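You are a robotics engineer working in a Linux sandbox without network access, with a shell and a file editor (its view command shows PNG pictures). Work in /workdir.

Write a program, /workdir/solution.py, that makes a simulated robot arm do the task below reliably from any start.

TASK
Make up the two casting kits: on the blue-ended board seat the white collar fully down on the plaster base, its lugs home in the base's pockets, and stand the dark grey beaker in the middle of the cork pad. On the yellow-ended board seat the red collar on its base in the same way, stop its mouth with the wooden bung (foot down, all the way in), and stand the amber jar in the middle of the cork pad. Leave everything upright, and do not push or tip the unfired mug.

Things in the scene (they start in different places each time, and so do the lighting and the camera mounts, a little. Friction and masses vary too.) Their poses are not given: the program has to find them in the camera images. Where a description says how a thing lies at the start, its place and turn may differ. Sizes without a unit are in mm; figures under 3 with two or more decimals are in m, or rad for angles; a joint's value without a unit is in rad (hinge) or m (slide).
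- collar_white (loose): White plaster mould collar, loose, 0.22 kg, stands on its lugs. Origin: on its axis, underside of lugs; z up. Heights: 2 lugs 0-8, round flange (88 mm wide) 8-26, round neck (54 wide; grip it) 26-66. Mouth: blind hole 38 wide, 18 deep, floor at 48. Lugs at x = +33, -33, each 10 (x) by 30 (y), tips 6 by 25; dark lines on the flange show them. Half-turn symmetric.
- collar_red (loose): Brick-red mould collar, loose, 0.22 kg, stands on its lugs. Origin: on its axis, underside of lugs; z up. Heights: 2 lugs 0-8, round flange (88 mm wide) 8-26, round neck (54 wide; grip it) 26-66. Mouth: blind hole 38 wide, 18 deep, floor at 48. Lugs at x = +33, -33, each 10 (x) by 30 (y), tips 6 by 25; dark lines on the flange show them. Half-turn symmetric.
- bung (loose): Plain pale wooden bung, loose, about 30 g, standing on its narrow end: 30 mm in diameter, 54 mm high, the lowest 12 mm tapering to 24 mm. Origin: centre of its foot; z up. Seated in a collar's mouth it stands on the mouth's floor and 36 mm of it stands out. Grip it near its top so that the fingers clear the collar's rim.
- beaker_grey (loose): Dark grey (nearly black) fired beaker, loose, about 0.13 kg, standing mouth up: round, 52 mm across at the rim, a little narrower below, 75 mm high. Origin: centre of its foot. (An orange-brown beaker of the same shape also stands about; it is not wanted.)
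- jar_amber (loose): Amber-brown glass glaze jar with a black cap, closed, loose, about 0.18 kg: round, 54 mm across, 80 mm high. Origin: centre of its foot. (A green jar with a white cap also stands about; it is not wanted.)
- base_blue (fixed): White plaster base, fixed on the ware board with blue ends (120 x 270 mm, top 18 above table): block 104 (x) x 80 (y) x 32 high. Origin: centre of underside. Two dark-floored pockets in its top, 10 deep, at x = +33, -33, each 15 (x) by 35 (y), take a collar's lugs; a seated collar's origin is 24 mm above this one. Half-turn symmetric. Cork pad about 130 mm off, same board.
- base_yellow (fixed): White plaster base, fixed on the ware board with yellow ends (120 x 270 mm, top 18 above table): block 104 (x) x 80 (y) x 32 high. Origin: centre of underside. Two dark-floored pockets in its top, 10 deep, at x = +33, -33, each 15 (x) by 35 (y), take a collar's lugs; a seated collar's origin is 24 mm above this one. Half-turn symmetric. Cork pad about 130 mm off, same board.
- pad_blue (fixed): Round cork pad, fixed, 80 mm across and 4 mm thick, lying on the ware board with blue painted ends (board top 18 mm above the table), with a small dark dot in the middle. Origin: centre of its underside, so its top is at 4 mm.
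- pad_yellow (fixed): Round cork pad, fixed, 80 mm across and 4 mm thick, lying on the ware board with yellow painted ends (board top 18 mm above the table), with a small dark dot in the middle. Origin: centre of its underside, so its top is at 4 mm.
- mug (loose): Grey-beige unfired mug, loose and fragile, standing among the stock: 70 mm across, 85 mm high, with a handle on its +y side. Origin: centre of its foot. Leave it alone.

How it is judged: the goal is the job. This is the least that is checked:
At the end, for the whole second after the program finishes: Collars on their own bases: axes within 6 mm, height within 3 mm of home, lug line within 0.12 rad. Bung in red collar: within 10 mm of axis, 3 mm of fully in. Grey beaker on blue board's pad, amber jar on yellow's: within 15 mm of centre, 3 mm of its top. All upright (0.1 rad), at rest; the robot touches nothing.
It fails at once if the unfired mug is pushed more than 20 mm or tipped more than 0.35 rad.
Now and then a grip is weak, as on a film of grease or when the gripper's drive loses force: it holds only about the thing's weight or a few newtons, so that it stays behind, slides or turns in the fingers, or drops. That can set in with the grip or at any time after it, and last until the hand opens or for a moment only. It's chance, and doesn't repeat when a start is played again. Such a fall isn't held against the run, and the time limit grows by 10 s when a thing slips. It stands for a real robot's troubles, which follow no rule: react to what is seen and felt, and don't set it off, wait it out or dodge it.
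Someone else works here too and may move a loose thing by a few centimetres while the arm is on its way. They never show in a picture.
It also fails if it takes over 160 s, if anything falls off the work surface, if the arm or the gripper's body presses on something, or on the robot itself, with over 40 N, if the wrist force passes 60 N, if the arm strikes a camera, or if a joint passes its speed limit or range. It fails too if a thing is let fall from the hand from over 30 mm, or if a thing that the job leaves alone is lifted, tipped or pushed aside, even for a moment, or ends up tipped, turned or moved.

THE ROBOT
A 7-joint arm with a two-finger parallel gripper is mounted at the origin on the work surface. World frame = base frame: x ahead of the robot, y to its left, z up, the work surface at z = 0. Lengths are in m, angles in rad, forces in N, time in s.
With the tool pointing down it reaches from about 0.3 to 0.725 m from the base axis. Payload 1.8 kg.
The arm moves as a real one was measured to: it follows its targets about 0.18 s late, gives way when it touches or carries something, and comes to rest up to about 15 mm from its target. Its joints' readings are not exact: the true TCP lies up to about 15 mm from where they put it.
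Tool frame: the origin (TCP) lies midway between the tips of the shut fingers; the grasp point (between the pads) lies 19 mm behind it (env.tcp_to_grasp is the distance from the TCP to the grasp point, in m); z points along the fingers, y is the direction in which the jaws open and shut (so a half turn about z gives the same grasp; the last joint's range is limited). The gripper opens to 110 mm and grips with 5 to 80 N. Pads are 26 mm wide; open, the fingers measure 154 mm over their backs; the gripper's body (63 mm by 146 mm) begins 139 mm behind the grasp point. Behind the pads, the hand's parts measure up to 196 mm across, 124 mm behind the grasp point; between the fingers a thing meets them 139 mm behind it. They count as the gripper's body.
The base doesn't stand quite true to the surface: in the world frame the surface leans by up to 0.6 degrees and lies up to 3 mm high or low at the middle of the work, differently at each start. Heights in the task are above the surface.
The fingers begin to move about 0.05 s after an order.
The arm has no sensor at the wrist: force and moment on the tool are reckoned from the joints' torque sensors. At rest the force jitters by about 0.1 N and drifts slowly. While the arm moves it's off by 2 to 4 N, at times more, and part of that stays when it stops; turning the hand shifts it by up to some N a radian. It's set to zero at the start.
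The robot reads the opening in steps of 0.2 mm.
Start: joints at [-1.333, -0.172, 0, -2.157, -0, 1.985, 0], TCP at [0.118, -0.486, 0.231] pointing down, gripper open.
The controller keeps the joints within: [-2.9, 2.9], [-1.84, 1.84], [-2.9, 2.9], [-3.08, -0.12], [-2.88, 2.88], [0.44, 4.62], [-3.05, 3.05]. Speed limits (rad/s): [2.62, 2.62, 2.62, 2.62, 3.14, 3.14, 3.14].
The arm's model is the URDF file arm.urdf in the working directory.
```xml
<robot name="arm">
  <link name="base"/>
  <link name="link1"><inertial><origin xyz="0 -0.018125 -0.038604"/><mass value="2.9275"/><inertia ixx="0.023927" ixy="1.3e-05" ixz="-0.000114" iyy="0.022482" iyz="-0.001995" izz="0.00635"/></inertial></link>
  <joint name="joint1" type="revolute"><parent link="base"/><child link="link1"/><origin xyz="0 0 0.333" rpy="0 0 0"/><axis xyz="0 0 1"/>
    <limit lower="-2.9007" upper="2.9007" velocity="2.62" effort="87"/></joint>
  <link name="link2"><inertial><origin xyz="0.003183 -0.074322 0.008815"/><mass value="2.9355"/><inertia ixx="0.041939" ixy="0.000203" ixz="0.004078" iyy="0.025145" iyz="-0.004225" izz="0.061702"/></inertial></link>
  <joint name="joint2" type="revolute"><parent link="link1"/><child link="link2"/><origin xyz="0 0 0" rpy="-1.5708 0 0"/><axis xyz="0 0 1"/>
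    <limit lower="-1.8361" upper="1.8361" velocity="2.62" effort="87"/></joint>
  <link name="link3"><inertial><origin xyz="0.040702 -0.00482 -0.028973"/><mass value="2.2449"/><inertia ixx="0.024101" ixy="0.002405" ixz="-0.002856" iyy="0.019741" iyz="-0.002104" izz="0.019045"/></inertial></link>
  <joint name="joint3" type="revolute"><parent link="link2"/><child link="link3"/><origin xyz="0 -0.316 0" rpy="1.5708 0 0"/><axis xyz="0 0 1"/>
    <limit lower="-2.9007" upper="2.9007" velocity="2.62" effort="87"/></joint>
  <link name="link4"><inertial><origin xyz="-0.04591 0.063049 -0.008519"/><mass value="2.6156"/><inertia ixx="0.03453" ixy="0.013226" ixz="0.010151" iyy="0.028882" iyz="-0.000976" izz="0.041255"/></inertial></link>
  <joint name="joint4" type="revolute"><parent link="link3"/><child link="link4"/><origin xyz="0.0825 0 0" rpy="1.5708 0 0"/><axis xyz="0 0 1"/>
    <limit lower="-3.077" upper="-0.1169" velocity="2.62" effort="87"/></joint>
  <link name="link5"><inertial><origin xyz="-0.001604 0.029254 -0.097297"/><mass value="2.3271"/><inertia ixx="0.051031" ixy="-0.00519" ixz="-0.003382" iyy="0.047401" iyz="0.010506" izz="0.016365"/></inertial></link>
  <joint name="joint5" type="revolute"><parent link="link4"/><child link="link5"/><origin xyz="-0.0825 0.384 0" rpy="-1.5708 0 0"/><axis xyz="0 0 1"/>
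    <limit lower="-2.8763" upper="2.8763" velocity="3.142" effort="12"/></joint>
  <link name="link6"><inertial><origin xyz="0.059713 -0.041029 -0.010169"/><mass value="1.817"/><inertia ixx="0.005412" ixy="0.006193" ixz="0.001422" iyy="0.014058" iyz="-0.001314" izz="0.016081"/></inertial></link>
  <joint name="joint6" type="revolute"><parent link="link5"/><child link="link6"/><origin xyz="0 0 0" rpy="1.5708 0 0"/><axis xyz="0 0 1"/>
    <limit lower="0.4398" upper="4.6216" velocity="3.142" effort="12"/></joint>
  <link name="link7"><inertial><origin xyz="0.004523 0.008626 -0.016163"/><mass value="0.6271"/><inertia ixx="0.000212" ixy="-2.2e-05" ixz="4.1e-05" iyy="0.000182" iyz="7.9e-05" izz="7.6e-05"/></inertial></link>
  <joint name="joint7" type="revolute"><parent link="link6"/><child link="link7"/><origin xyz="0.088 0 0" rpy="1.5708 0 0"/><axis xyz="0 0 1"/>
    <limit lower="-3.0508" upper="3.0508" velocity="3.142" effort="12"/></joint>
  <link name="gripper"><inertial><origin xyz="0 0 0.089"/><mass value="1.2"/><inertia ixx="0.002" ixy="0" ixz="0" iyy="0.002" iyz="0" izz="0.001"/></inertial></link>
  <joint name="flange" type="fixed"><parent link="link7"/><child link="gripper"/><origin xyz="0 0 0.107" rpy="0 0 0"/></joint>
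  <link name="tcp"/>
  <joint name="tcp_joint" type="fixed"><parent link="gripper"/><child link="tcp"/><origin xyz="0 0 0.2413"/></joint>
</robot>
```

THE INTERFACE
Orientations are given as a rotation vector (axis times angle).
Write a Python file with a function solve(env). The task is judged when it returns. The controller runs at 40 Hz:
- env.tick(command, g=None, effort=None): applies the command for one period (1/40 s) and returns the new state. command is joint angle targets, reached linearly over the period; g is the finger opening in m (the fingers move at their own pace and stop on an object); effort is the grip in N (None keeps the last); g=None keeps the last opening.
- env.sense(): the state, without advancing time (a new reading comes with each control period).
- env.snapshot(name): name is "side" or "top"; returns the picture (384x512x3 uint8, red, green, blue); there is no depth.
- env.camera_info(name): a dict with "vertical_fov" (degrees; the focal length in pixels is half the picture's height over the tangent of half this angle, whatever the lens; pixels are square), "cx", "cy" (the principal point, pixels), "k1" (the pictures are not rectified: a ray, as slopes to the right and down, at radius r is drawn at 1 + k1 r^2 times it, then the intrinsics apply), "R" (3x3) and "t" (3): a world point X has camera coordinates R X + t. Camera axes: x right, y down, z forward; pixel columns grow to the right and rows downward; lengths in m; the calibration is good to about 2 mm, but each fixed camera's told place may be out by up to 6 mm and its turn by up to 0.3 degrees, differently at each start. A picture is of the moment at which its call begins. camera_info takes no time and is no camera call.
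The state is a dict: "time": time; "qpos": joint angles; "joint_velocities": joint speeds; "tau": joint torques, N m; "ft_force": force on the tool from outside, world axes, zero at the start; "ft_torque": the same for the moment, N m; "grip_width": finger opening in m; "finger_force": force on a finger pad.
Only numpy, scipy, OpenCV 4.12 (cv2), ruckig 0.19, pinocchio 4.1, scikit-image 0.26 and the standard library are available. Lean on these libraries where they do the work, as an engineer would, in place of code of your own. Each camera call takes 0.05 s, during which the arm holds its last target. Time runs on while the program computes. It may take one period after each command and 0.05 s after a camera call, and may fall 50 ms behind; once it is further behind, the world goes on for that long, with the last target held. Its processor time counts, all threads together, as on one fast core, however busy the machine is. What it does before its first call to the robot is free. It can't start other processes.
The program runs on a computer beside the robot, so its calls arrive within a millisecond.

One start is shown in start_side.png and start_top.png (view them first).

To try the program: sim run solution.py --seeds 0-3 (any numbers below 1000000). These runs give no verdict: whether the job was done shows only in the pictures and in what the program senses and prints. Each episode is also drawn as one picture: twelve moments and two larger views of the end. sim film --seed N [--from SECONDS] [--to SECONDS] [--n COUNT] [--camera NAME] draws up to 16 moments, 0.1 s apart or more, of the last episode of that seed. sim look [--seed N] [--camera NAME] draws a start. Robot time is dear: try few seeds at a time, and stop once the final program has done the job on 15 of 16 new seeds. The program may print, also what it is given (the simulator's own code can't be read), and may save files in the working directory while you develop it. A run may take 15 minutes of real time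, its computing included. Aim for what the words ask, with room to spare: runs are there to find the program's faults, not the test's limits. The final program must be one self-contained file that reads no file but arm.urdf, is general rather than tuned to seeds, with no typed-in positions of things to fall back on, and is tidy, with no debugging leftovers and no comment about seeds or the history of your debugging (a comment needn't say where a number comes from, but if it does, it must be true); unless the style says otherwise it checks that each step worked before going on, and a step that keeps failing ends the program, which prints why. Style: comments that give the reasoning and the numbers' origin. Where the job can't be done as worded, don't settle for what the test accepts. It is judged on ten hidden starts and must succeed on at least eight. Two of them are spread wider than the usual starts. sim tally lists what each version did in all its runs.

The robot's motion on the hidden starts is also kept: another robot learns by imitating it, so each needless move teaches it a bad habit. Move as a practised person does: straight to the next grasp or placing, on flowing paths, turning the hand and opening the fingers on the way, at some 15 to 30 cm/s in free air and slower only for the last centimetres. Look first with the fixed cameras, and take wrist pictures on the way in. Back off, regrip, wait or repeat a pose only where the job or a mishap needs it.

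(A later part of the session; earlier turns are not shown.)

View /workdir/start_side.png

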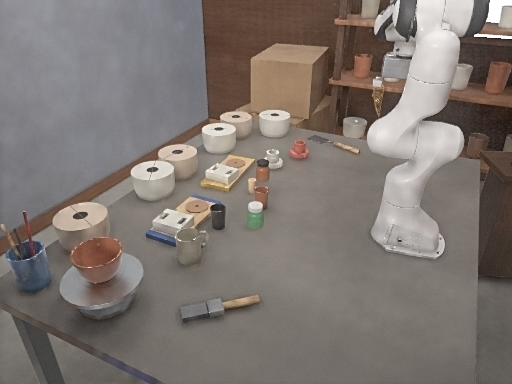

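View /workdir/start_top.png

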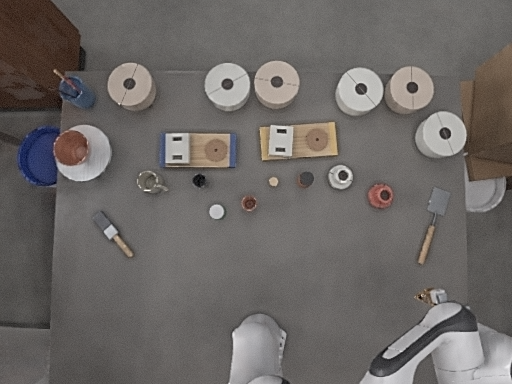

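```bash
cd /workdir; cat > rp.py <<'E'
from common import *
import sys
exec(open('dev.py').read())
def replay(fn):
    d=pickle.load(open(fn,'rb'))
    class Env:
        def snapshot(s,n):return d['shots'][n=='side'][2]
        def camera_info(s,n):return d[n+'_info']
    return d,Scene(Env())
def shot(d,t,cam):return min([s for s in d['shots'] if s[0]==cam],key=lambda s:abs(s[1]['time']-t))
E
cat > t9.py <<'E'
from rp import *
out=[]
for f,name,ts in[('1026224334100','collar_red',(0,1.7,2.7,3.6)),('1026224334100','jar_amber',(0,1.7,2.7,3.6)),('1051043903142','beaker_grey',(0,6.1,7.0,7.9))]:
    d,sc=replay('data/run_179922%s.pkl'%f)
    for t in ts:
        n,st,im=shot(d,t,'top');v=sc.things[name].view(sc.rig,'top');p=Picture(im,sc.rig.cameras['top']);p.screen(sc.cover('top',sc.place(name),name,st['qpos'],.08))
        im=im.copy();im[...,2][p.clear==0]=200
        out.append(crop(im,[v.pixels],v.anchor,30,6))
    n,st,im=shot(d,0,'top');out.append(crop(im,[],v.anchor,18,10))
sheet(out,5)
E
python3 t9.py
```

View /workdir/a.png

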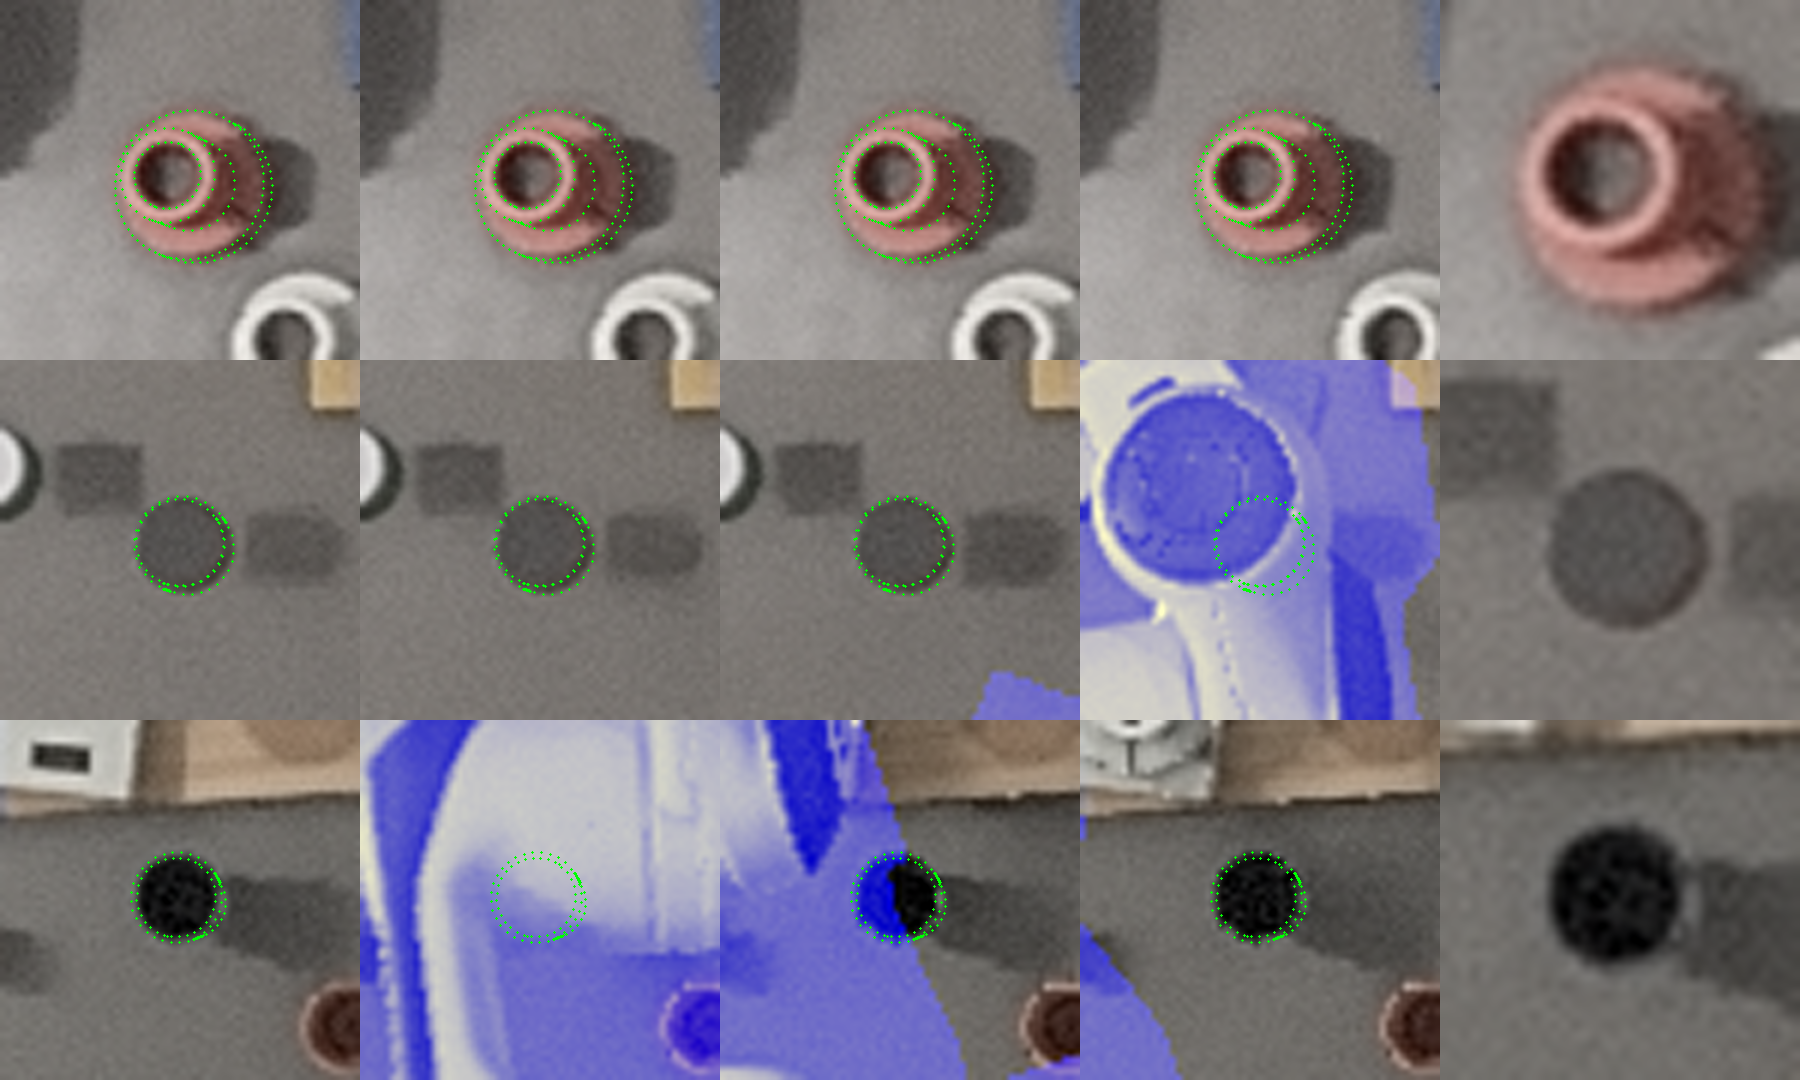

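```bash
cd /workdir; python3 - <<'E'
from ed import *
rep('10_vision.py',"Returns (columns, rows[, turn]) and the shift's covariance.","Returns (columns, rows[, turn]), the shift's covariance, and how well it fits.",
"return state, 0.7 ** 2 * np.linalg.inv(information)[:2, :2]","return state, 0.7 ** 2 * np.linalg.inv(information)[:2, :2], weight.sum()",
'''def placed(''','''def lean(angle):
    return pin.exp3(np.array([0.0, angle, 0.0]))


def placed(''',
'''        self.centre = (every''','''        self.hull = np.vstack([every, np.zeros(3)])
        self.centre = (every''')
rep('30_hand.py','pin.exp3(np.array([0, tilt, 0.0]))','lean(tilt)')
between('20_scene.py','class Thing','def find_boards','''class Thing:
    """Remembered by the pixel at which its centre was seen, so that its place follows the calibration.
    It rests on something `level` above the surface, leaned by `tilt` from upright towards `yaw`."""

    def __init__(self, shape, camera, pixel, level=0.0, yaw=0.0, tilt=0.0):
        self.shape, self.camera, self.pixel, self.level, self.yaw, self.tilt = shape, camera, pixel, level, yaw, tilt
        self.raised = -(shape.hull @ lean(tilt)[2]).min()

    def but(self, **changes):
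        fields = {key: getattr(self, key) for key in ("shape", "camera", "pixel", "level", "yaw", "tilt")}
        return Thing(**fields | changes)

    def pose(self, rig):
        camera, rotation = rig.cameras[self.camera], turn(self.yaw) @ lean(self.tilt)
        centre = rotation @ self.shape.centre
        height = self.level + self.raised + centre[2]
        rough = camera.locate(self.pixel, height)
        return pin.SE3(rotation, camera.locate(self.pixel, rig.surface(rough) + height) - centre)

    def view(self, rig, camera):
        return View(rig.cameras[camera], self.shape, self.pose(rig))

    def outlines(self, rig, camera):
        pose = self.pose(rig)
        return [rig.cameras[camera].project(placed(pose, corners)) for corners in self.shape.corners]

    def settle(self, rig, picture, turning=False):
        """Fits the thing's edges to a picture from its own camera. Rims lie a pixel or two apart and can be
        taken for each other, so the fit is started from several places."""
        for starts in (((0, 0), (1, 1), (1, -1), (-1, 1), (-1, -1)), ((0, 0),)):
            view = self.view(rig, self.camera)
            state, _, _ = max((picture.fit(view, start, turning) for start in starts), key=lambda fit: fit[2])
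            self.pixel = self.pixel + state[:2]
            self.yaw += state[2:].sum()
        return self


def sweep(rig, picture, shape, level=0.0, yaws=(0.0,), tiles=(2, 5), count=4, tilt=0.0):
    """The best few matches of a shape in the top picture, anywhere in reach, as (score, thing), best first.
    The look of a shape changes slowly with its place, so one view serves a whole tile of the table."""
    camera = rig.cameras["top"]
    corner, size = np.array([0.24, -0.58]), np.array([0.5, 1.16]) / tiles
    found = []
    for tile in np.ndindex(tiles):
        middle = np.r_[corner + (np.array(tile) + 0.5) * size, level]
        reach = abs(camera.project(middle + np.r_[size / 2, 0]) - camera.project(middle)) + 3
        for yaw in yaws:
            thing = Thing(shape, "top", camera.project(middle), level, yaw, tilt)
            scores, _, shifts = picture.search(thing.view(rig, "top"), reach)
            for _ in range(2):
                best = scores.argmax()
                found.append((scores[best], thing.but(pixel=thing.pixel + shifts[best])))
                scores[norm(shifts - shifts[best], axis=1) < 12] = -1
    matches = []
    for _, thing in sorted(found, key=lambda match: -match[0]):
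        if len(matches) < count and all(norm(thing.pixel - other.pixel) > 10 for _, other in matches):
            scores, _, shifts = picture.search(thing.view(rig, "top"), (3, 3))
            matches.append((scores.max(), thing.but(pixel=thing.pixel + shifts[scores.argmax()])))
    return sorted(matches, key=lambda match: -match[0])


''')
rep('20_scene.py',"(1, 2), 4)[:2]","(1, 2))[:2]","SHAPES[name], count=4)","SHAPES[name])")
rep('40_watch.py','shift, noise = picture.fit','shift, noise, _ = picture.fit')
between('40_watch.py','    def follow(','    def look(','''    def follow(self, name, picture, camera, joints, opening, time):
        """Confirms a standing thing's place, or finds it again if it has been moved by up to 5 cm."""
        thing, lens = self.things[name], self.rig.cameras[camera]
        pose = thing.pose(self.rig)
        picture.screen(self.cover(camera, pose.translation, name, joints, opening))
        view = View(lens, thing.shape, pose)
        across = 50 * MM * lens.focal / norm(pose.translation - lens.eye)
        scores, shares, shifts = picture.search(view, (across, across * (1 if camera == "top" else 0.6)))
        scores = scores / shares.clip(0.5)
        here, best = np.flatnonzero(norm(shifts, axis=1) < 1.5), scores.argmax()
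        stay = here[scores[here].argmax()]
        if scores[best] < scores[stay] + 0.08:
            best = stay
        if shares[best] < 0.45 or shares[stay] < 0.35 or scores[best] < (0.4 if best == stay else 0.55):
            return
        fits = [picture.fit(view, start) for start in ([shifts[best]] + [(0, 0)] * int(best == stay))]
        shift = max(fits, key=lambda fit: fit[2])[0]
        moved, whole = norm(shift) > (1.2 if camera == "side" else 1.6), shares[best] > 0.9
        # The top camera measures best; its word replaces the side camera's and the hand's.
        if moved or (camera == "top" and whole and name in self.rough):
            self.things[name] = thing = thing.but(camera=camera, pixel=view.anchor + shift).settle(self.rig, picture)
            self.rough = self.rough - {name} if camera == "top" and whole else self.rough | {name}
        if moved: dbg(f"{name} moved by {(self.place(name)-pose.translation)*1e3} {camera} sc {scores[best]:.2f} here {scores[stay]:.2f} share {shares[best]:.2f}",0) #DBG
        self.seen[name] = time
        if name in self.lugs and (moved or whole):
            if moved:  # it may have been turned as well, so older views count for less
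                self.lugs[name] = {"old": 0.4 * sum(self.lugs[name].values())}
            self.read_lugs(name, picture, camera, thing.pose(self.rig), camera)

    def levels(self, name, thing):
        """The heights at which a thing seen at this place might be resting."""
        rig = self.rig
        centre = thing.pose(rig).act(thing.shape.centre)
        pixel = rig.cameras["top"].project(np.r_[centre[:2], BOARD_TOP])
        inside = max(cv2.pointPolygonTest(cv2.convexHull(np.float32(board)), pixel, True) for board in self.boards)
        levels = [0.0] * (inside < 4) + [BOARD_TOP] * (inside > -2)
        for other, under in self.things.items():
            apart = norm((under.pose(rig).translation - centre)[:2])
            if other != name and other.startswith(("base", "pad", "collar")) and apart < under.shape.radius:
                levels.append(under.level + under.shape.height)
                if other == JOBS[name].support and apart < 12 * MM and not thing.tilt:
                    levels.append(under.level + JOBS[name].rise)
        return levels

    def find_again(self, name, arm, near):
        """Searches the whole table for a thing that is lost: upright, on its side or on its head."""
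        rig, shape, pictures = self.rig, SHAPES[name], {}
        for camera in ("top", "side"):
            image, joints = arm.snapshot(camera)
            pictures[camera] = Picture(image, rig.cameras[camera])
        top, side, opening = pictures["top"], pictures["side"], arm.state["grip_width"]
        others = [other for other in SHAPES if other != name]
        for other in others:
            self.follow(other, top, "top", joints, opening, arm.time)
        top.screen(self.cover("top", near, name, joints, opening) + [
            outline for other in others if other != JOBS[name].support
            for outline in self.things[other].outlines(rig, "top")])
        # A collar on its side may also rock over onto its neck, by atan((44 - 27) / 40).
        tilts = [0.0, np.pi, np.pi / 2] + [np.pi / 2 + 0.4] * (name in self.lugs)
        matches = []
        for tilt in tilts:
            yaws = np.arange(12) * np.pi / 6 if tilt % np.pi else [0.0]
            for _, rough in sweep(rig, top, shape, yaws=yaws, tiles=(1, 3), tilt=tilt, count=3):
                side.screen(self.cover("side", rough.pose(rig).translation, name, joints, opening))
                turns = np.add.outer([0, np.pi], np.linspace(-0.3, 0.3, 7)).ravel() if tilt % np.pi else [0.0]
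                for level, extra in itertools.product(self.levels(name, rough), turns):
                    thing = rough.but(level=level, yaw=rough.yaw + extra)
                    scores, _, shifts = top.search(thing.view(rig, "top"), (2, 2))
                    matches.append((scores.max(), thing.but(pixel=thing.pixel + shifts[scores.argmax()])))

        def belief(thing):
            """Both cameras' scores for the fitted pose; a place near the mishap and upright are likelier."""
            place = thing.settle(rig, top).pose(rig).translation
            side.screen(self.cover("side", place, name, joints, opening))
            total = 0.0
            for camera, picture in pictures.items():
                view = thing.view(rig, camera)
                scores, shares, _ = picture.search(view, (1, 1))
                shift, _, fit = picture.fit(view, (0, 0))
                seen = scores.max() + 0.5 * fit / view.lengths.sum() - 0.1 * min(norm(shift), 2)
                total += seen + 0.6 * (1 - shares.max())
            return total - 0.3 * norm((place - near)[:2]) - 0.06 * (thing.tilt == np.pi)

        matches = [(belief(thing), thing) for score, thing in sorted(matches, key=lambda m: -m[0])[:40] if score > 0.3]
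        for b,t in sorted(matches,key=lambda m:-m[0])[:4]: dbg(f"  cand {b:.2f} {t.pose(rig).translation*1e3} level {t.level:.3f} yaw {t.yaw:.2f} tilt {t.tilt:.2f}",0) #DBG
        score, thing = max(matches, key=lambda match: match[0], default=(0, None))
        if score < 1.0:
            return False
        self.things[name], self.seen[name] = thing, arm.time
        if name in self.lugs:
            # Lug views are kept in the collar's own frame; a collar that was only set down keeps its turn.
            self.lugs[name] = {"old": 0.03 * self.lug_bump(name, thing)}
            for camera, picture in pictures.items():
                picture.screen(self.cover(camera, self.place(name), name, joints, opening))
                self.read_lugs(name, picture, camera, thing.pose(rig), camera)
        return True

''')
rep('40_watch.py','''            # Lug views are kept in the collar's own frame; a collar that was only set down keeps its turn.
            self.lugs[name] = {"old": 0.03 * self.lug_bump(name, thing)}
''','''            self.lugs[name] = {}
''',"self.grip, self.seen = None, dict.fromkeys(self.things, 0.0)","self.grip, self.seen, self.rough = None, dict.fromkeys(self.things, 0.0), set()")
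between('40_watch.py','    def leave(',None,'''    def leave(self, joints, level, tilt=0.0):
        """The held thing is now resting where the hand has it, `level` above the surface. It counts as
        unseen until a camera has confirmed that."""
        grip, rig = self.grip, self.rig
        pose, shape = grip.pose(rig, joints), grip.thing.shape
        pointer = pose.rotation[:, 2 if tilt else 0]
        thing = Thing(shape, "top", None, level, np.arctan2(pointer[1], pointer[0]), tilt)
        centre = pose.act(shape.centre)
        centre[2] = rig.surface(centre) + level + thing.raised + lean(tilt)[2] @ shape.centre
        self.things[grip.name] = thing.but(pixel=rig.cameras["top"].project(centre))
        self.grip, self.seen[grip.name], self.rough = None, -np.inf, self.rough | {grip.name}
''')
rep('10_vision.py','''

# ---------------------------------------------------------------------------------------------
# Shapes''','''

# ---------------------------------------------------------------------------------------------
# Shapes''','''class Failure(''','''# What each thing goes on; how far its origin then is above that one's; how deep it goes in; how far off
# centre it may end (inside the task's limits); its width where gripped; and the fingertips' height on it,
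# which keeps them 7 mm above a collar's flange, and above the collar's rim when the bung is home.
Job = collections.namedtuple("Job", "support rise depth slack width height")
JOBS = {
    "collar_white": Job("base_blue", 24 * MM, 8 * MM, 5.5 * MM, 54 * MM, 33 * MM),
    "collar_red": Job("base_yellow", 24 * MM, 8 * MM, 5.5 * MM, 54 * MM, 33 * MM),
    "bung": Job("collar_red", 48 * MM, 18 * MM, 9 * MM, 30 * MM, 25 * MM),
    "beaker_grey": Job("pad_blue", 4 * MM, 0.0, 10 * MM, 51 * MM, 42 * MM),
    "jar_amber": Job("pad_yellow", 4 * MM, 0.0, 10 * MM, 54 * MM, 34 * MM),
}


class Mishap(Exception):
    """A step went wrong in a way that looking again and retrying can mend."""


class Failure(''','import functools','import collections\nimport functools')
between('30_hand.py','        joints, rotation = self.planned','        self.planned = self.planned[1:]','''        joints, _ = reach_for(self.path, self.planned[-1] + self.offsets[1])
''')
rep('30_hand.py','''    MOVING = [0, 1, 3, 4, 5, 6]  # joint 3 stays at zero, which keeps the elbow up
''','','''# The hand as it shows''','''def reach_for(goal, joints):
    """Joints near the given ones for goal = (x, y, z, yaw, tilt), and how far they still miss it.
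    Joint 3 stays at zero, which keeps the elbow up."""
    joints, rotation, moving = joints.copy(), hand_rotation(*goal[3:]), [0, 1, 3, 4, 5, 6]
    for _ in range(3):
        pose = tcp_pose(joints)
        miss = np.r_[goal[:3] - pose.translation, pin.log3(rotation @ pose.rotation.T)]
        rows = jacobian(joints)[:, moving]
        joints[moving] += rows.T @ np.linalg.solve(rows @ rows.T + 1e-5 * np.eye(6), miss)
    return joints, norm(miss)


def can_follow(joints, *goals):
    """Whether the arm can go straight through these goals well inside its joint ranges, without a joint
    whipping round near a singular pose and without folding the wrist in towards its own base."""
    for start, end in itertools.pairwise(goals):
        for goal in np.linspace(start, end, int(norm((end - start) * [40, 40, 40, 10, 14])) + 2)[1:]:
            before, (joints, miss) = joints, reach_for(goal, joints)
            inside = np.minimum(joints - MODEL.lowerPositionLimit, MODEL.upperPositionLimit - joints).min()
            wrist = link_pose(joints, 6).translation
            if miss > 2 * MM or inside < 0.12 or abs(joints - before).max() > 0.2 or norm(wrist[:2]) < 0.2:
                return False
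    return True


# The hand as it shows''',
'''        self.planned = self.planned[1:] + [joints - self.offsets[1]]''','''        limit = 0.7 * PERIOD * MODEL.velocityLimit
        change = (joints - self.offsets[1] - self.planned[-1]).clip(-limit, limit)
        self.planned = self.planned[1:] + [self.planned[-1] + change]''',
'''        self.planned = [np.array(self.state["qpos"])] * 5
        self.advance()
        self.planned = self.planned[-1:] * 5
''','''        self.planned = [reach_for(self.path, self.planned[-1] + self.offsets[1])[0] - self.offsets[1]] * 5

    def brake(self):
        self.target = self.path + self.speed * (0.08 + abs(self.speed) / (2 * np.array(self.request.max_acceleration)))
''')
E
cat > src/50_job.py <<'E'


# ---------------------------------------------------------------------------------------------
# The job
# ---------------------------------------------------------------------------------------------

MARGIN = 20 * MM  # kept from things in passing, sideways and above
TAPER = 0.45  # a finger thickens by this much per unit of height above its tip
TRIES = 5  # per thing


class Worker:
    def __init__(self, env):
        self.scene = Scene(env)
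        self.arm = Arm(env, self.scene.calibration)
        self.next_look, self.looks, self.looking = 0.0, 0, iter(())

    # ----- planning -----

    def is_home(self, name):
        job, thing, scene = JOBS[name], self.scene.things[name], self.scene
        return (not thing.tilt and abs(thing.level - scene.things[job.support].level - job.rise) < 1 * MM
                and norm((scene.place(name) - scene.place(job.support))[:2]) < job.slack)

    def next_job(self, names):
        """The first of the order with the least empty travel in which the red collar precedes the bung."""
        scene = self.scene
        start = {name: scene.place(name) for name in names}
        end = {name: scene.place("base_yellow" if name == "bung" else JOBS[name].support) for name in names}

        def travel(order):
            if {"bung", "collar_red"} <= set(order) and order.index("bung") < order.index("collar_red"):
                return np.inf
            stops = [self.arm.path[:3]] + [end[name] for name in order]
            return sum(norm(start[name] - stop) for name, stop in zip(order, stops))

        return min(itertools.permutations(names), key=travel)[0]

    def obstacles(self, *leaving_out):
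        """Rows of x, y, radius and top height. The mug's radius takes in its handle, whichever way it points."""
        rows = []
        for name, thing in self.scene.standing().items():
            if name not in leaving_out:
                pose = thing.pose(self.scene.rig)
                points, centre = placed(pose, thing.shape.hull), pose.act(thing.shape.centre)
                radius = 65 * MM if name == "mug" else norm((points - centre)[:, :2], axis=1).max()
                rows.append([*centre[:2], radius, points[:, 2].max()])
        return np.array(rows)

    def room(self, tip, yaws, opening, *leaving_out):
        """For each yaw, the gap between the open fingers, with their tips at `tip`, and the nearest thing."""
        scene = self.scene
        known = np.vstack([placed(thing.pose(scene.rig), np.vstack([thing.shape.hull, thing.shape.edges[::7, :3]]))
                           for name, thing in scene.standing().items() if name not in leaving_out]) - tip
        known = known[(known[:, 2] > -5 * MM) & (norm(known[:, :2], axis=1) < 0.14)]
        vague = scene.clutter - tip[:2]
        vague = vague[norm(vague, axis=1) < 0.14]
        vague = np.c_[vague, np.full(len(vague), 70 * MM - tip[2])]

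        def gap(points):
            along = abs(points[:, :2] @ heading(yaws)) - 13 * MM
            out = abs(points[:, :2] @ heading(yaws + np.pi / 2)) - opening / 2 - 5 * MM - TAPER * points[:, 2:].clip(0)
            return np.hypot(along.clip(0), out.clip(0)).min(0, initial=0.1)

        # Clutter may be a mere shadow, so a known thing at the same distance weighs more.
        return np.minimum(gap(known), gap(vague) + 6 * MM)

    def tightness(self, *where):
        return 8 * (1 - self.room(*where) / (30 * MM)).clip(0) ** 2

    def choose_yaw(self, point, cost):
        """The hand's yaw at `point` with the least cost, counting the turn of the wrist it takes."""
        path = self.arm.path
        bearing = np.arctan2(point[1], point[0])
        yaws = bearing + np.linspace(-2.2, 2.2, 89)
        unturned = path[3] + bearing - np.arctan2(path[1], path[0])
        effort = 0.5 * abs(yaws - unturned) + 0.5 * abs(yaws - path[3]) + 0.3 * (yaws - bearing) ** 2
        return yaws[(cost(yaws) + effort).argmin()]

    def plan_grasp(self, name):
        """The yaw and opening for a grasp. A collar's grasp also fixes the hand's yaw at the base."""
        scene, job = self.scene, JOBS[name]
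        tip, there = scene.place(name) + job.height * UP, scene.place(job.support) + (job.rise + job.height) * UP
        sight = tip - scene.rig.cameras["side"].eye

        def cost(yaws):
            # With the jaws across the side camera's view the fingers hide least of the thing.
            total = self.tightness(tip, yaws, job.width + 30 * MM, name)
            total += 0.8 * np.sin(yaws - np.arctan2(sight[1], sight[0])) ** 2
            if name in scene.lugs:
                final = yaws + wrap_half(scene.things[job.support].yaw - scene.things[name].yaw - scene.lug_angle(name))
                total += self.tightness(there, final, job.width + 20 * MM, name, job.support)
                total += 10 * (abs(final - np.arctan2(there[1], there[0])) - 2.3).clip(0)
            return total

        yaw = self.choose_yaw(tip, cost)
        spare = self.room(tip, np.array([yaw]), job.width, name)[0]
        return yaw, job.width + np.clip(2 * (spare - 10 * MM), 16 * MM, 40 * MM)

    def free_spots(self, near, name, gap):
        """Places on the bare table with at least `gap` between the thing and all else, nearest first."""
        scene = self.scene
        spots = np.vstack([near[:2], box(np.arange(0.3, 0.62, 0.02), np.arange(-0.42, 0.43, 0.02), [0])[:, :2]])
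        reach = norm(spots, axis=1)
        spots = spots[(reach > 0.34) & (reach < 0.68)]
        obstacles, needed = self.obstacles(name), SHAPES[name].radius + gap
        # A circle of 90 mm about each base and pad covers their board.
        obstacles[[other.startswith(("base", "pad")) for other in scene.standing() if other != name], 2] = 90 * MM
        spots = spots[(cdist(spots, obstacles[:, :2]) - obstacles[:, 2]).min(1) > needed]
        spots = spots[(cdist(spots, scene.clutter) < needed).sum(1) < 8]
        return [np.r_[spot, scene.rig.surface(spot)] for spot in spots[norm(spots - near[:2], axis=1).argsort()]]

    def safe_height(self, obstacles, start, end, tilted):
        """The lowest height of the fingertips that clears everything on the straight way from start to end."""
        if tilted:  # the hand then sweeps wide, and what it holds hangs anyhow
            return obstacles[:, 3].max() + 70 * MM
        way = end - start
        share = ((obstacles[:, :2] - start) @ way / (way @ way + 1e-12)).clip(0, 1)
        gap = norm(obstacles[:, :2] - start - share[:, None] * way, axis=1) - obstacles[:, 2] - MARGIN
        tops = obstacles[:, 3] + MARGIN
        half = max(self.arm.state["grip_width"], self.arm.opening) / 2 + 8 * MM
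        needed = (tops - (gap - half).clip(0) / TAPER).max()
        grip = self.scene.grip
        if grip:
            hanging = grip.in_hand(self.scene.rig).translation[2]
            needed = max(needed, tops[gap < grip.thing.shape.radius].max(initial=MARGIN) + hanging)
        return needed

    # ----- moving -----

    def tick(self, watch=()):
        """One control period, with a picture when one is due. Notices at once if the hand has emptied."""
        arm, scene = self.arm, self.scene
        if arm.time >= self.next_look:
            self.next_look, self.looks = arm.time + 0.3, self.looks + 1
            watch = list(watch) + [name for name in scene.standing() if scene.seen[name] < 0 and name not in watch]
            if self.looks % 3 == 1:
                others = [name for name in scene.standing() if name in SHAPES and name not in watch]
                self.looking = scene.look(arm, "top", watch + others)
            else:
                self.looking = scene.look(arm, "side", watch)
        else:
            arm.step()
        next(self.looking, None)
        if scene.grip and arm.state["grip_width"] < scene.grip.width - 8 * MM:
            raise Mishap(f"the {scene.grip.name} slipped out of the fingers")
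        if norm(arm.force) > 25:
            raise Mishap("the hand ran into something")

    def travel(self, aim, done, watch=(), opening=None):
        """Goes to aim() = (x, y, z, yaw, tilt) in one arc: up as far as needed, across, and down, each part
        beginning before the last has ended. aim() may change on the way. Ends when done() holds there."""
        arm, deadline, descending = self.arm, self.arm.time + 12, False
        arm.climb, arm.yielding = 0.22, False
        while arm.time < deadline:
            goal, obstacles, path = aim(), self.obstacles(), arm.path
            way, tilted = goal[:2] - path[:2], max(abs(goal[4]), abs(path[4])) > 0.1
            # The funnel in which the hand may sink towards the goal.
            funnel = max(8 * MM + 0.1 * norm(arm.speed[:2]), min(0.6 * (path[2] - goal[2] - 55 * MM), 40 * MM))
            descending = norm(way) < funnel + 4 * MM * descending and (abs(goal[3:] - path[3:]) < [0.3, 0.1]).all()
            if descending:
                arm.target = goal
                if done():
                    return
            else:
                ahead = path[:2] + way * min(1, (30 * MM + 0.35 * norm(arm.speed[:2])) / (norm(way) + 1e-9))
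                height = path[2] + 0.15 * max(arm.speed[2], 0)
                clear = height > self.safe_height(obstacles, path[:2], ahead, tilted) - 10 * MM
                if clear:
                    arm.target = goal.copy()
                elif norm(arm.target[:2] - path[:2]) > 0.25 * norm(arm.speed[:2]) + 2 * MM:
                    arm.target[:2] = path[:2] + 0.25 * arm.speed[:2]
                arm.target[2] = max(self.safe_height(obstacles, path[:2], goal[:2], tilted), goal[2])
                if clear and opening:
                    arm.opening = opening()
            self.tick(watch)
        raise Mishap("the hand did not get to where it was going")

    def is_there(self):
        return norm(self.arm.path[:3] - self.arm.target[:3]) < 3 * MM

    def wait(self, until, longest):
        deadline = self.arm.time + longest
        while not until() and self.arm.time < deadline:
            self.arm.step()
        return until()

    def pause(self, seconds):
        self.wait(lambda: False, seconds)

    # ----- picking and placing -----

    def grasp(self, name, aim, opening):
        """Goes to aim() with the fingers open, watching the thing all the way, and shuts them on it."""
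        arm, width, forces = self.arm, JOBS[name].width, []

        def arrived():
            arm.opening = opening()
            forces.append(arm.force[2])
            if forces[-1] > np.median(forces) + 8:
                raise Mishap(f"the fingers came down on something at the {name}")
            return self.is_there()

        self.travel(aim, arrived, [name], opening)
        dbg(f"close {name} err {(arm.pose().translation-arm.target[:3])*1e3} seen {self.scene.seen[name]:.2f} f {max(forces)-np.median(forces):.1f}") #DBG
        arm.opening, self.looking = 0.0, iter(())
        self.wait(lambda: arm.state["finger_force"] > 0.5 or arm.state["grip_width"] < width - 2 * MM, 1.0)
        joints, widths = np.array(arm.state["qpos"]), []

        def shut():
            widths.append(arm.state["grip_width"])
            return len(widths) > 3 and widths[-4] - widths[-1] < 0.5 * MM

        self.wait(shut, 1.0)
        dbg(f"shut w {widths[-1]*1e3:.1f} ff {arm.state['finger_force']:.1f} err {(arm.pose().translation-arm.target[:3])*1e3}") #DBG
        # The pads give by about 3 mm under the grip, and the beaker is narrower low down.
        if not -10 * MM < widths[-1] - width < 4 * MM:
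            raise Mishap(f"the fingers shut to {widths[-1] / MM:.0f} mm at the {name}")
        self.scene.take(name, joints, widths[-1])

    def pick(self, name):
        scene, plan = self.scene, {"for": np.full(3, np.inf)}

        def aim():
            place = scene.place(name)
            if norm(place - plan["for"]) > 12 * MM:
                plan["for"], (plan["yaw"], plan["opening"]) = place, self.plan_grasp(name)
                dbg(f"plan {name} {place*1e3} yaw {plan['yaw']:.2f} open {plan['opening']:.3f}") #DBG
            return np.r_[place + JOBS[name].height * UP, plan["yaw"], 0]

        self.grasp(name, aim, lambda: plan["opening"])

    def lower(self, aim, depth, watch=()):
        """Carries the held thing to just above aim(), the hand's pose with the thing home, and lowers it by
        touch through the last `depth` and a bit. Returns how far above home it stopped."""
        arm, arrivals = self.arm, []

        def hovering():
            arrivals.append(arm.time)
            miss = arm.pose().translation - arm.target[:3]
            settled = (abs(miss) < [2.5 * MM, 2.5 * MM, 4 * MM]).all() or arm.time > arrivals[0] + 1.5
            return self.is_there() and settled and abs(arm.path[3] - arm.target[3]) < 0.03

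        self.travel(lambda: aim() + [0, 0, depth + 6 * MM, 0, 0], hovering, watch)
        home, self.looking = aim(), iter(())
        dbg(f"hover err {(arm.pose().translation-home[:3])*1e3} f {arm.force}") #DBG
        # Aimed below home, so that it is touch that ends the descent.
        arm.target, arm.climb, arm.yielding = home - [0, 0, 14 * MM, 0, 0], 0.04, True
        self.pause(0.075)
        free = arm.force[2]

        def gap():
            return arm.pose().translation[2] - home[2]

        # Short of home it may be only the taper rubbing, which takes a firmer push.
        self.wait(lambda: arm.force[2] > free + (10 if depth and gap() > 1.5 * MM else 4) or gap() < -6 * MM, 1.6)
        dbg(f"touch gap {gap()*1e3:.1f} err {(arm.pose().translation-home[:3])*1e3} f {arm.force} free {free:.1f} slide {self.scene.rig.slide*1e3} off {self.scene.rig.offsets*1e3}") #DBG
        if depth and gap() > 0.6 * depth:
            self.feel_for_hole(home, gap, free)
        if arm.state["grip_width"] < self.scene.grip.width - 8 * MM:
            raise Mishap(f"the {self.scene.grip.name} slipped out of the fingers")
        return gap()

    def feel_for_hole(self, home, gap, free):
        """The thing has landed beside its hole: slides it round a spiral, pressing lightly and rocking the
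        yaw, until it drops in. The turns are 4 mm apart, less than the holes' play."""
        arm, landed, angle, calm = self.arm, gap(), 0.0, self.arm.force[:2].copy()
        arm.stop_here()
        pressing = arm.path[2] - 3 * MM
        while angle < 5.5 * np.pi and gap() > landed - 4 * MM and norm(arm.force[:2] - calm) < 16:
            radius = 4 * MM * angle / (2 * np.pi)
            angle += PERIOD * 0.02 / max(radius, 3 * MM)
            pressing += PERIOD * 0.004 * (free + 5 - arm.force[2]).clip(-5, 5) * -1
            rock = 0.012 * angle * np.sin(2.7 * angle) * (self.scene.grip.name in self.scene.lugs)
            arm.target = np.r_[home[:2] + radius * heading(angle), pressing, home[3] + rock, 0]
            arm.step()
        dbg(f"spiral {angle:.1f} gap {gap()*1e3:.1f} landed {landed*1e3:.1f} at {(arm.pose().translation-home[:3])*1e3} f {arm.force}",0) #DBG
        arm.stop_here()
        arm.target[2] = home[2] - 14 * MM
        self.pause(0.1)
        self.wait(lambda: arm.force[2] > free + 9 or gap() < -6 * MM, 1.0)

    def let_go(self, level, tilt=0.0):
        arm, scene = self.arm, self.scene
        arm.stop_here()
        arm.opening = JOBS[scene.grip.name].width + 24 * MM
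        scene.leave(arm.state["qpos"], level, tilt)
        if not self.wait(lambda: arm.state["grip_width"] > arm.opening - 8 * MM, 1.5):
            raise Failure("the fingers do not open")

    def put(self, name):
        arm, scene, job = self.arm, self.scene, JOBS[name]
        there = scene.place(job.support) + (job.rise + job.height) * UP
        yaw = arm.path[3]
        if name not in scene.lugs:
            yaw = self.choose_yaw(there, lambda yaws: self.tightness(there, yaws, job.width + 20 * MM, job.support))

        def aim():
            nonlocal yaw
            held = scene.grip.in_hand(scene.rig)
            if name in scene.lugs:
                lug = hand_rotation(yaw, 0) @ held.rotation @ turn(scene.lug_angle(name))[:, 0]
                yaw += wrap_half(scene.things[job.support].yaw - np.arctan2(lug[1], lug[0]))
                twist = yaw - np.arctan2(there[1], there[0])
                yaw -= np.pi * np.sign(twist) * (abs(twist) > 2.7)  # the wrist's range ends at 3.05
            return np.r_[scene.place(job.support) + job.rise * UP - hand_rotation(yaw, 0) @ held.translation, yaw, 0]

        gap = self.lower(aim, job.depth, [job.support] if job.support in JOBS else [])
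        self.let_go(scene.things[job.support].level + job.rise)
        if job.depth and gap > 0.6 * job.depth:
            raise Mishap(f"the {name} did not go home")

    # ----- mending -----

    def right(self, name):
        """Turns a fallen thing a quarter turn towards upright and sets it down on bare table. The hand takes
        it leaning one way and sets it down leaning the other, about the jaws' axis."""
        arm, scene, thing = self.arm, self.scene, self.scene.things[name]
        shape, upside_down = thing.shape, thing.tilt == np.pi
        after = np.pi / 2 if upside_down else 0.0

        def tip(tilt):
            """A little past the thing's axis, but with the fingertips' corners clear of what it lies on."""
            point = scene.things[name].pose(scene.rig).act(max(JOBS[name].height + 10 * MM, shape.centre[2]) * UP)
            point[2] = max(point[2] - 10 * MM, scene.rig.surface(point) + thing.level + (5 + 13 * np.sin(abs(tilt))) * MM)
            return point

        def clearance(goal):
            """Between other things and the leaning hand, taken as balls along both fingers and the body."""
            balls = np.array([[0, side * y, -z, r] for side in (1, -1) for y, z, r in (
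                (JOBS[name].width * 500 + 17, 10, 14), (55, 50, 18), (62, 100, 22), (50, 170, 35), (0, 270, 70))]) * MM
            points, obstacles = placed(pin.SE3(hand_rotation(*goal[3:]), goal[:3]), balls[:, :3]), self.obstacles(name)
            out = (cdist(points[:, :2], obstacles[:, :2]) - obstacles[:, 2]).clip(0)
            return (np.hypot(out, (points[:, 2:] - obstacles[:, 3]).clip(0)) - balls[:, 3:]).min()

        def above(goal):
            return np.r_[goal[:2], 0.2, goal[3:]]

        def plans():
            yaws = np.arange(4) * np.pi / 4 if upside_down else [thing.yaw]
            grasps = [np.r_[tip(tilt), yaw + half * np.pi, tilt * (-1) ** half]
                      for tilt in (0.75, 0.6, 0.45) for yaw in yaws for half in range(-3, 3)]
            for grasp in sorted(grasps, key=lambda goal: -min(clearance(goal), 5 * MM)):
                start = [arm.path, above(grasp), grasp]
                if can_follow(arm.planned[-1], *start):
                    tilt = grasp[4] - np.sign(grasp[4]) * (thing.tilt - after)
                    for spot in self.free_spots(grasp, name, 35 * MM)[:120:8]:
                        for swing in (0, 0.6, -0.6, 1.2, -1.2, 1.8, -1.8):
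                            end = np.r_[spot + 35 * MM * UP, grasp[3] + swing, tilt]
                            if clearance(end) > 15 * MM and can_follow(
                                    arm.planned[-1], *start, above(grasp), above(end), end):
                                yield grasp, end

        grasp, end = next(plans(), (None, None))
        if grasp is None:
            raise Failure(f"the {name} has fallen where the hand cannot stand it up")
        dbg(f"right {name} grasp {grasp[:3]*1e3} {grasp[3]:.2f} {grasp[4]:.2f} clr {clearance(grasp)*1e3:.0f} end {end[:3]*1e3} {end[3]:.2f} {end[4]:.2f}",0) #DBG
        self.grasp(name, lambda: np.r_[tip(grasp[4]), grasp[3:]], lambda: JOBS[name].width + 26 * MM)

        def aim():
            hanging = placed(scene.grip.in_hand(scene.rig), shape.hull) @ hand_rotation(*end[3:])[2]
            return np.r_[end[:2], scene.rig.surface(end) - hanging.min(), end[3:]]

        self.lower(aim, 0.0)
        self.let_go(0.0, after)

    def stand_back(self, point, spread):
        """Moves the arm the shortest way that lets the top camera see a patch about `point`, and stops."""
        arm, scene = self.arm, self.scene
        patch = scene.rig.cameras["top"].project(np.r_[point[:2], 0.06] + box(*[(-spread, 0, spread)] * 2, [0]))
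        bearing = np.arctan2(arm.path[1], arm.path[0])
        swings = np.linspace(-1.2, 1.2, 17)
        goals = [np.r_[radius * heading(bearing + swing), 0.17, bearing + swing + np.clip(arm.path[3] - bearing, -2, 2), 0]
                 for radius in (0.34, 0.42, 0.5) for swing in swings if abs(bearing + swing) < 1.35]

        def hidden(goal):
            joints = arm.planned[-1]
            for between in np.linspace(arm.path, goal, 5):
                joints, _ = reach_for(between, joints)
            hulls = [cv2.convexHull(np.float32(o)) for o in scene.arm_outlines("top", joints)]
            return sum(any(cv2.pointPolygonTest(hull, pixel, False) > 0 for hull in hulls) for pixel in patch)

        goal = min(goals, key=lambda goal: hidden(goal) + norm(goal[:2] - arm.path[:2]))
        self.travel(lambda: goal, self.is_there)
        self.pause(0.15)

    def find(self, name, near):
        for spread in (0.06, 0.2):
            self.stand_back(near, spread)
            if self.scene.find_again(name, self.arm, near):
                return
        raise Failure(f"cannot find the {name} again")

    def rise_and_check(self, name):
        """Lifts the hand clear, looking at the thing on the way. Returns whether it is where it is believed."""
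        arm, scene = self.arm, self.scene
        obstacles, began = self.obstacles(), arm.time
        goal = arm.target.copy()
        goal[2] = max(self.safe_height(obstacles, goal[:2], goal[:2], abs(goal[4]) > 0.1) + 10 * MM, arm.path[2])
        arm.target, arm.climb, arm.yielding = goal, 0.22, False
        while not self.is_there() or (scene.seen[name] < began + 0.3 and arm.time < began + 1.3):
            self.tick([name])
        return scene.seen[name] >= began + 0.3

    def recover(self, name):
        """After a mishap: stops, opens the hand, and finds out where the thing is now."""
        arm, scene = self.arm, self.scene
        near = arm.path[:3] + 0.15 * arm.speed[:3] if scene.grip else scene.place(name)
        if norm(arm.force) > 7 and norm(arm.speed[:2]) < 0.1:
            arm.stop_here()
        else:
            arm.brake()
        if scene.grip and arm.state["grip_width"] > scene.grip.width - 8 * MM:
            raise Failure(f"the hand was stopped while carrying the {name}")
        scene.grip, self.looking = None, iter(())
        still_over_it = norm((near - scene.place(name))[:2]) < 30 * MM and scene.seen[name] >= 0
        arm.opening = max(arm.opening, JOBS[name].width + 20 * MM)
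        self.wait(lambda: arm.state["grip_width"] > arm.opening - 8 * MM, 1.0)
        if not (still_over_it and self.rise_and_check(name)):
            self.find(name, near)

    def run(self):
        scene, tries, last = self.scene, collections.Counter(), None
        while True:
            names = [name for name in JOBS if not self.is_home(name)]
            unseen = [name for name in JOBS if scene.seen[name] < 0]
            if not names and last:
                # Done, by the hand's account; now clear the last thing and see that it stayed.
                self.rise_and_check(last)
                last = None
            elif not names and not unseen:
                self.pause(0.2)
                return
            elif not names:
                self.find(unseen[0], scene.place(unseen[0]))
            else:
                name = last = self.next_job(names)
                tries[name] += 1
                if tries[name] > TRIES:
                    raise Failure(f"the {name} is still not in place after {TRIES} tries")
                try:
                    if scene.things[name].tilt:
                        self.right(name)
                        self.find(name, scene.place(name))
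                    else:
                        self.pick(name)
                        self.put(name)
                except Mishap as mishap:
                    print(f"{self.arm.time:.1f} s: {mishap}; looking again")
                    self.recover(name)


def solve(env):
    try:
        Worker(env).run()
    except (Failure, Mishap) as failure:
        print("Stopped:", failure)
E
python3 - <<'E'
from ed import *
rep('10_vision.py','import ConvexHull\n','import ConvexHull\nfrom scipy.spatial.distance import cdist\n')
rep('40_watch.py','''            joints = joints + rig.offsets
            outlines += [lens.project(placed(link_pose(joints, link), hull * MM)) for link, hull in HULLS]
            for part in fingers(0).corners:
                corners = placed(tcp_pose(joints), part''','''            outlines += self.arm_outlines(camera, joints)
            hand = tcp_pose(joints + rig.offsets)
            for part in fingers(0).corners:
                corners = placed(hand, part''','''    def cover(''','''    def arm_outlines(self, camera, joints):
        lens = self.rig.cameras[camera]
        return [lens.project(placed(link_pose(joints + self.rig.offsets, link), hull * MM)) for link, hull in HULLS]

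    def cover(''')
rep('50_job.py','pressing += PERIOD * 0.004 * (free + 5 - arm.force[2]).clip(-5, 5) * -1','pressing -= PERIOD * 0.003 * (free + 5 - arm.force[2]).clip(-5, 5)')
between('90_dbg.py',"        if os.path.exists('final'):","            sc=w.scene","""        dbg('DONE',0)
        if os.path.exists('final'):
            w.travel(lambda: np.r_[0.33, -0.3, 0.2, -.7, 0], w.is_there);w.pause(.1)
""")
rep('90_dbg.py',"for n,(sup,rise,_,_) in JOBS.items():","for n,(sup,*_) in JOBS.items():")
E
echo 0 > level; sh build.sh; sim run dev.py --seeds 45-52 | cut -c1-230 | grep -v drawn
```

```text
seed 45: ran (40.83 s, 0.62 s of it while the program computed)
  peaks (forces smoothed over 0.04 s; joint_speed as a share of its limit): {'wrist_N': 10.43, 'joint_speed': 0.49}
  printed:
    4.53 beaker_orange moved by [-1.   7.7 -0. ] top sc 0.65 here 0.52 share 0.47
    6.91 beaker_orange moved by [ 0.2 -8.   0. ] top sc 0.57 here 0.57 share 1.00
    25.86 bung moved by [ 10.6 -24.4   0. ] side sc 0.66 here 0.46 share 0.95
    27.2 s: the fingers shut to 0 mm at the bung; looking again
    29.4 s: the fingers shut to 0 mm at the bung; looking again
    29.93 bung moved by [ 15.  -39.6   0. ] side sc 0.58 here 0.49 share 0.50
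    30.23 bung moved by [-31.6  66.3  -0.1] side sc 0.62 here 0.40 share 0.50
    33.86 bung moved by [ 11.8 -24.6   0. ] side sc 0.59 here 0.42 share 0.83
    35.2 s: the fingers shut to 0 mm at the bung; looking again
    36.03 bung moved by [-16.8  25.9  -0. ] side sc 0.63 here 0.47 share 0.50
    37.58 DONE
    38.51 collar_red moved by [-5.1 -2.8 -0. ] top sc 0.66 here 0.66 share 0.53
    39.31 END hite [-1.5  0.2](0.8) _red [-3.8 -1.6](0.6) bung [3.3 1.1](0.7) grey [-1.3 -0.7](0.6) mber [-0.7  2.6](0.6)
    file run_1799221352371467018.pkl
seed 46: ran (30.04 s, 0.94 s of it while the program computed)
  peaks (forces smoothed over 0.04 s; joint_speed as a share of its limit): {'wrist_N': 13.98, 'joint_speed': 0.55}
  printed:
    23.57 bung moved by [ 14.7 -25.4   0.1] side sc 0.58 here 0.44 share 1.00
    24.55 bung moved by [-12.3  24.   -0.1] top sc 0.72 here 0.13 share 1.00
    27.00 DONE
    28.50 END hite [-2.   3.2](0.8) _red [-0.1  3.2](0.6) bung [1.9 0. ](0.7) grey [-1.5 -0.4](0.5) mber [-0.1  2.2](0.6)
    file run_1799221319977280951.pkl
seed 47: ran (30.64 s, 1.17 s of it while the program computed)
  peaks (forces smoothed over 0.04 s; joint_speed as a share of its limit): {'wrist_N': 12.68, 'joint_speed': 0.53}
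  printed:
    26.98 DONE
    29.16 END hite [-2.3  1.1](0.8) _red [-2.2  3.1](0.6) bung [ 0.4 -1. ](0.6) grey [-0.8  0.4](0.6) mber [2.  1.9](0.6)
    file run_1799221360154708814.pkl
seed 48: stopped at 47.81 s: the program stopped with an error, or used up its computing time (47.81 s, 2.63 s of it while the program computed)
  peaks (forces smoothed over 0.04 s; joint_speed as a share of its limit): {'wrist_N': 25.0, 'joint_speed': 0.36}; upsets: ['collar_white was moved 16 mm at 1.8 s']
  printed:
    Traceback (most recent call last):
      File "/workdir/dev.py", line 1418, in solve
        pickle.dump(dict(log=r.log,shots=r.shots,msgs=r.msgs,top_info=env.camera_info('top'),side_info=env.camera_info('side')),open('data/run_%d.pkl'%_t.time_ns(),'wb'))
        ~~~~~~~~~~~^^^^^^^^^^^^^^^^^^^^^^^^^^^^^^^^^^^^^^^^^^^^^^^^^^^^^^^^^^^^^^^^^^^^^^^^^^^^^^^^^^^^^^^^^^^^^^^^^^^^^^^^^^^^^^^^^^^^^^^^^^^^^^^^^^^^^^^^^^^^^^^^^^^^^^^
    OSError: [Errno 27] File too large
    2.01 collar_white moved by [10.8 10.8 -0.1] side sc 0.59 here 0.37 share 0.54
    29.73 bung moved by [ 11.9 -23.8   0.1] side sc 0.65 here 0.29 share 0.68
    30.06 bung moved by [-13.4  23.5  -0.1] side sc 0.61 here 0.50 share 0.50
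    32.41 bung moved by [ 15.3 -21.9   0.1] side sc 0.55 here 0.35 share 0.65
    32.71 bung moved by [-15.5  21.7  -0.1] side sc 0.59 here 0.47 share 0.50
    35.08 bung moved by [ 15.6 -22.1   0.1] side sc 0.57 here 0.32 share 0.68
    35.38 bung moved by [-15.5  21.4  -0.1] side sc 0.62 here 0.46 share 0.50
    40.21   cand 1.70 [ 633.1 -199.    14.6] level 0.018 yaw 0.00 tilt 0.00
    40.21   cand 1.66 [ 625.9 -193.    47.1] level 0.051 yaw 0.00 tilt 0.00
    40.21   cand 1.56 [ 629.4 -195.8  101.1] level 0.051 yaw 0.00 tilt 3.14
    40.21   cand 1.47 [ 635.9 -201.1   68.6] level 0.018 yaw 0.00 tilt 3.14
    42.4 s: the fingers came down on something at the bung; looking again
    45.13   cand 1.39 [ 662.3 -291.8   12.2] level 0.000 yaw 7.85 tilt 1.57
    45.13   cand 1.39 [ 662.5 -238.2   12.2] level 0.000 yaw 4.71 tilt 1.57
    45.13   cand 1.38 [ 658.3 -234.6   30.2] level 0.018 yaw 4.71 tilt 1.57
    45.13   cand 1.38 [ 658.1 -288.2   30.2] level 0.018 yaw 7.85 tilt 1.57
    45.13 STOPPED the bung is still not in place after 5 tries
    45.13 DONE
    47.71 END hite [-1.4 -0.1](0.9) _red [-0.3  3.7](0.8) bung [ 36.1 -85.4](0.6) grey [-1.4  1.7](0.5) mber [0.7 4. ](0.6)
seed 49: ran (31.18 s, 0.91 s of it while the program computed)
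  peaks (forces smoothed over 0.04 s; joint_speed as a share of its limit): {'wrist_N': 12.32, 'joint_speed': 0.6}; upsets: ['collar_white was moved 26 mm at 1.7 s']
  printed:
    1.82 collar_white moved by [ 6.6 24.4  0.1] top sc 0.87 here 0.26 share 1.00
    27.94 DONE
    29.69 END hite [-1.4  0.6](0.8) _red [-2.4  4.3](0.6) bung [ 0.2 -1. ](0.7) grey [0.2 0.2](0.7) mber [-0.3  0.7](0.6)
    file run_1799221445917549615.pkl
seed 50: ran (30.34 s, 1.09 s of it while the program computed)
  peaks (forces smoothed over 0.04 s; joint_speed as a share of its limit): {'wrist_N': 12.8, 'joint_speed': 0.61}
  printed:
    25.92 DONE
    28.94 END hite [-0.4  1.4](0.8) _red [-3.8  2.2](0.6) bung [ 0.  -2.5](0.9) grey [-1.7  0.7](0.7) mber [-1.4  1.3](0.7)
    file run_1799221462712588108.pkl
seed 51: stopped at 39.71 s: the program stopped with an error, or used up its computing time (39.71 s, 2.06 s of it while the program computed)
  peaks (forces smoothed over 0.04 s; joint_speed as a share of its limit): {'wrist_N': 33.48, 'joint_speed': 0.51}
  printed:
    Traceback (most recent call last):
      File "/workdir/dev.py", line 1410, in solve
        w.travel(lambda: np.r_[0.33, -0.3, 0.2, -.7, 0], w.is_there);w.pause(.1)
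        ~~~~~~~~^^^^^^^^^^^^^^^^^^^^^^^^^^^^^^^^^^^^^^^^^^^^^^^^^^^^
      File "/workdir/dev.py", line 1104, in travel
        self.tick(watch)
        ~~~~~~~~~^^^^^^^
      File "/workdir/dev.py", line 1076, in tick
        raise Mishap("the hand ran into something")
    program.Mishap: the hand ran into something
    27.48   cand 1.37 [610.2 263.9 104.4] level 0.109 yaw 0.00 tilt 0.00
    27.48   cand 1.36 [666.4 176.4  29.1] level 0.018 yaw 7.95 tilt 1.57
    27.48   cand 1.35 [663.7 172.6  29.1] level 0.018 yaw 7.85 tilt 1.57
    27.48   cand 1.35 [663.9 227.8  29.1] level 0.018 yaw 4.71 tilt 1.57
    35.69 spiral 17.3 gap 17.9 landed 17.6 at [-1.2 -9.2 17.9] f [-0.3  4.5  6.6]
    36.2 s: the bung did not go home; looking again
    37.12 bung moved by [ 3.3  2.2 -0. ] side sc 0.63 here 0.63 share 0.61
    37.74   cand 1.53 [634.3 276.1  13.8] level 0.018 yaw 0.00 tilt 0.00
    37.74   cand 1.51 [628.  268.9  46.3] level 0.051 yaw 0.00 tilt 0.00
    37.74   cand 1.35 [630.6 272.1 100.3] level 0.051 yaw 0.00 tilt 3.14
    37.74   cand 1.34 [617.  256.1 104.4] level 0.109 yaw 0.00 tilt 0.00
    39.7 s: the fingers came down on something at the bung; looking again
    39.68 STOPPED the hand ran into something
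    39.68 DONE
    file run_1799221474542714203.pkl
seed 52: ran (40.48 s, 0.73 s of it while the program computed)
  peaks (forces smoothed over 0.04 s; joint_speed as a share of its limit): {'wrist_N': 10.72, 'joint_speed': 0.51}
  printed:
    27.19 bung moved by [ 40.3 -48.5  -0.2] side sc 0.58 here 0.20 share 0.68
    27.49 bung moved by [  7.1 -11.4  -0. ] side sc 0.71 here 0.71 share 0.63
    28.09 bung moved by [-19.3  22.1   0.1] side sc 0.61 here 0.61 share 0.81
    28.39 bung moved by [  8.3 -11.1  -0. ] side sc 0.59 here 0.49 share 0.86
    30.2 s: the fingers shut to 0 mm at the bung; looking again
    32.0 s: the fingers shut to 0 mm at the bung; looking again
    33.8 s: the fingers shut to 0 mm at the bung; looking again
    35.6 s: the fingers shut to 0 mm at the bung; looking again
    36.37 STOPPED the bung is still not in place after 5 tries
    36.37 DONE
    38.42 bung moved by [-36.9  50.1   0.2] top sc 0.59 here -0.04 share 1.00
    39.02 END hite [-0.   1.8](0.8) _red [-4.4 -1. ](0.6) bung [-1.2  1.2](0.7) grey [-0.3  1.4](0.6) mber [-2.3 -0.4](0.7)
    file run_1799221497742922893.pkl
8 run
```

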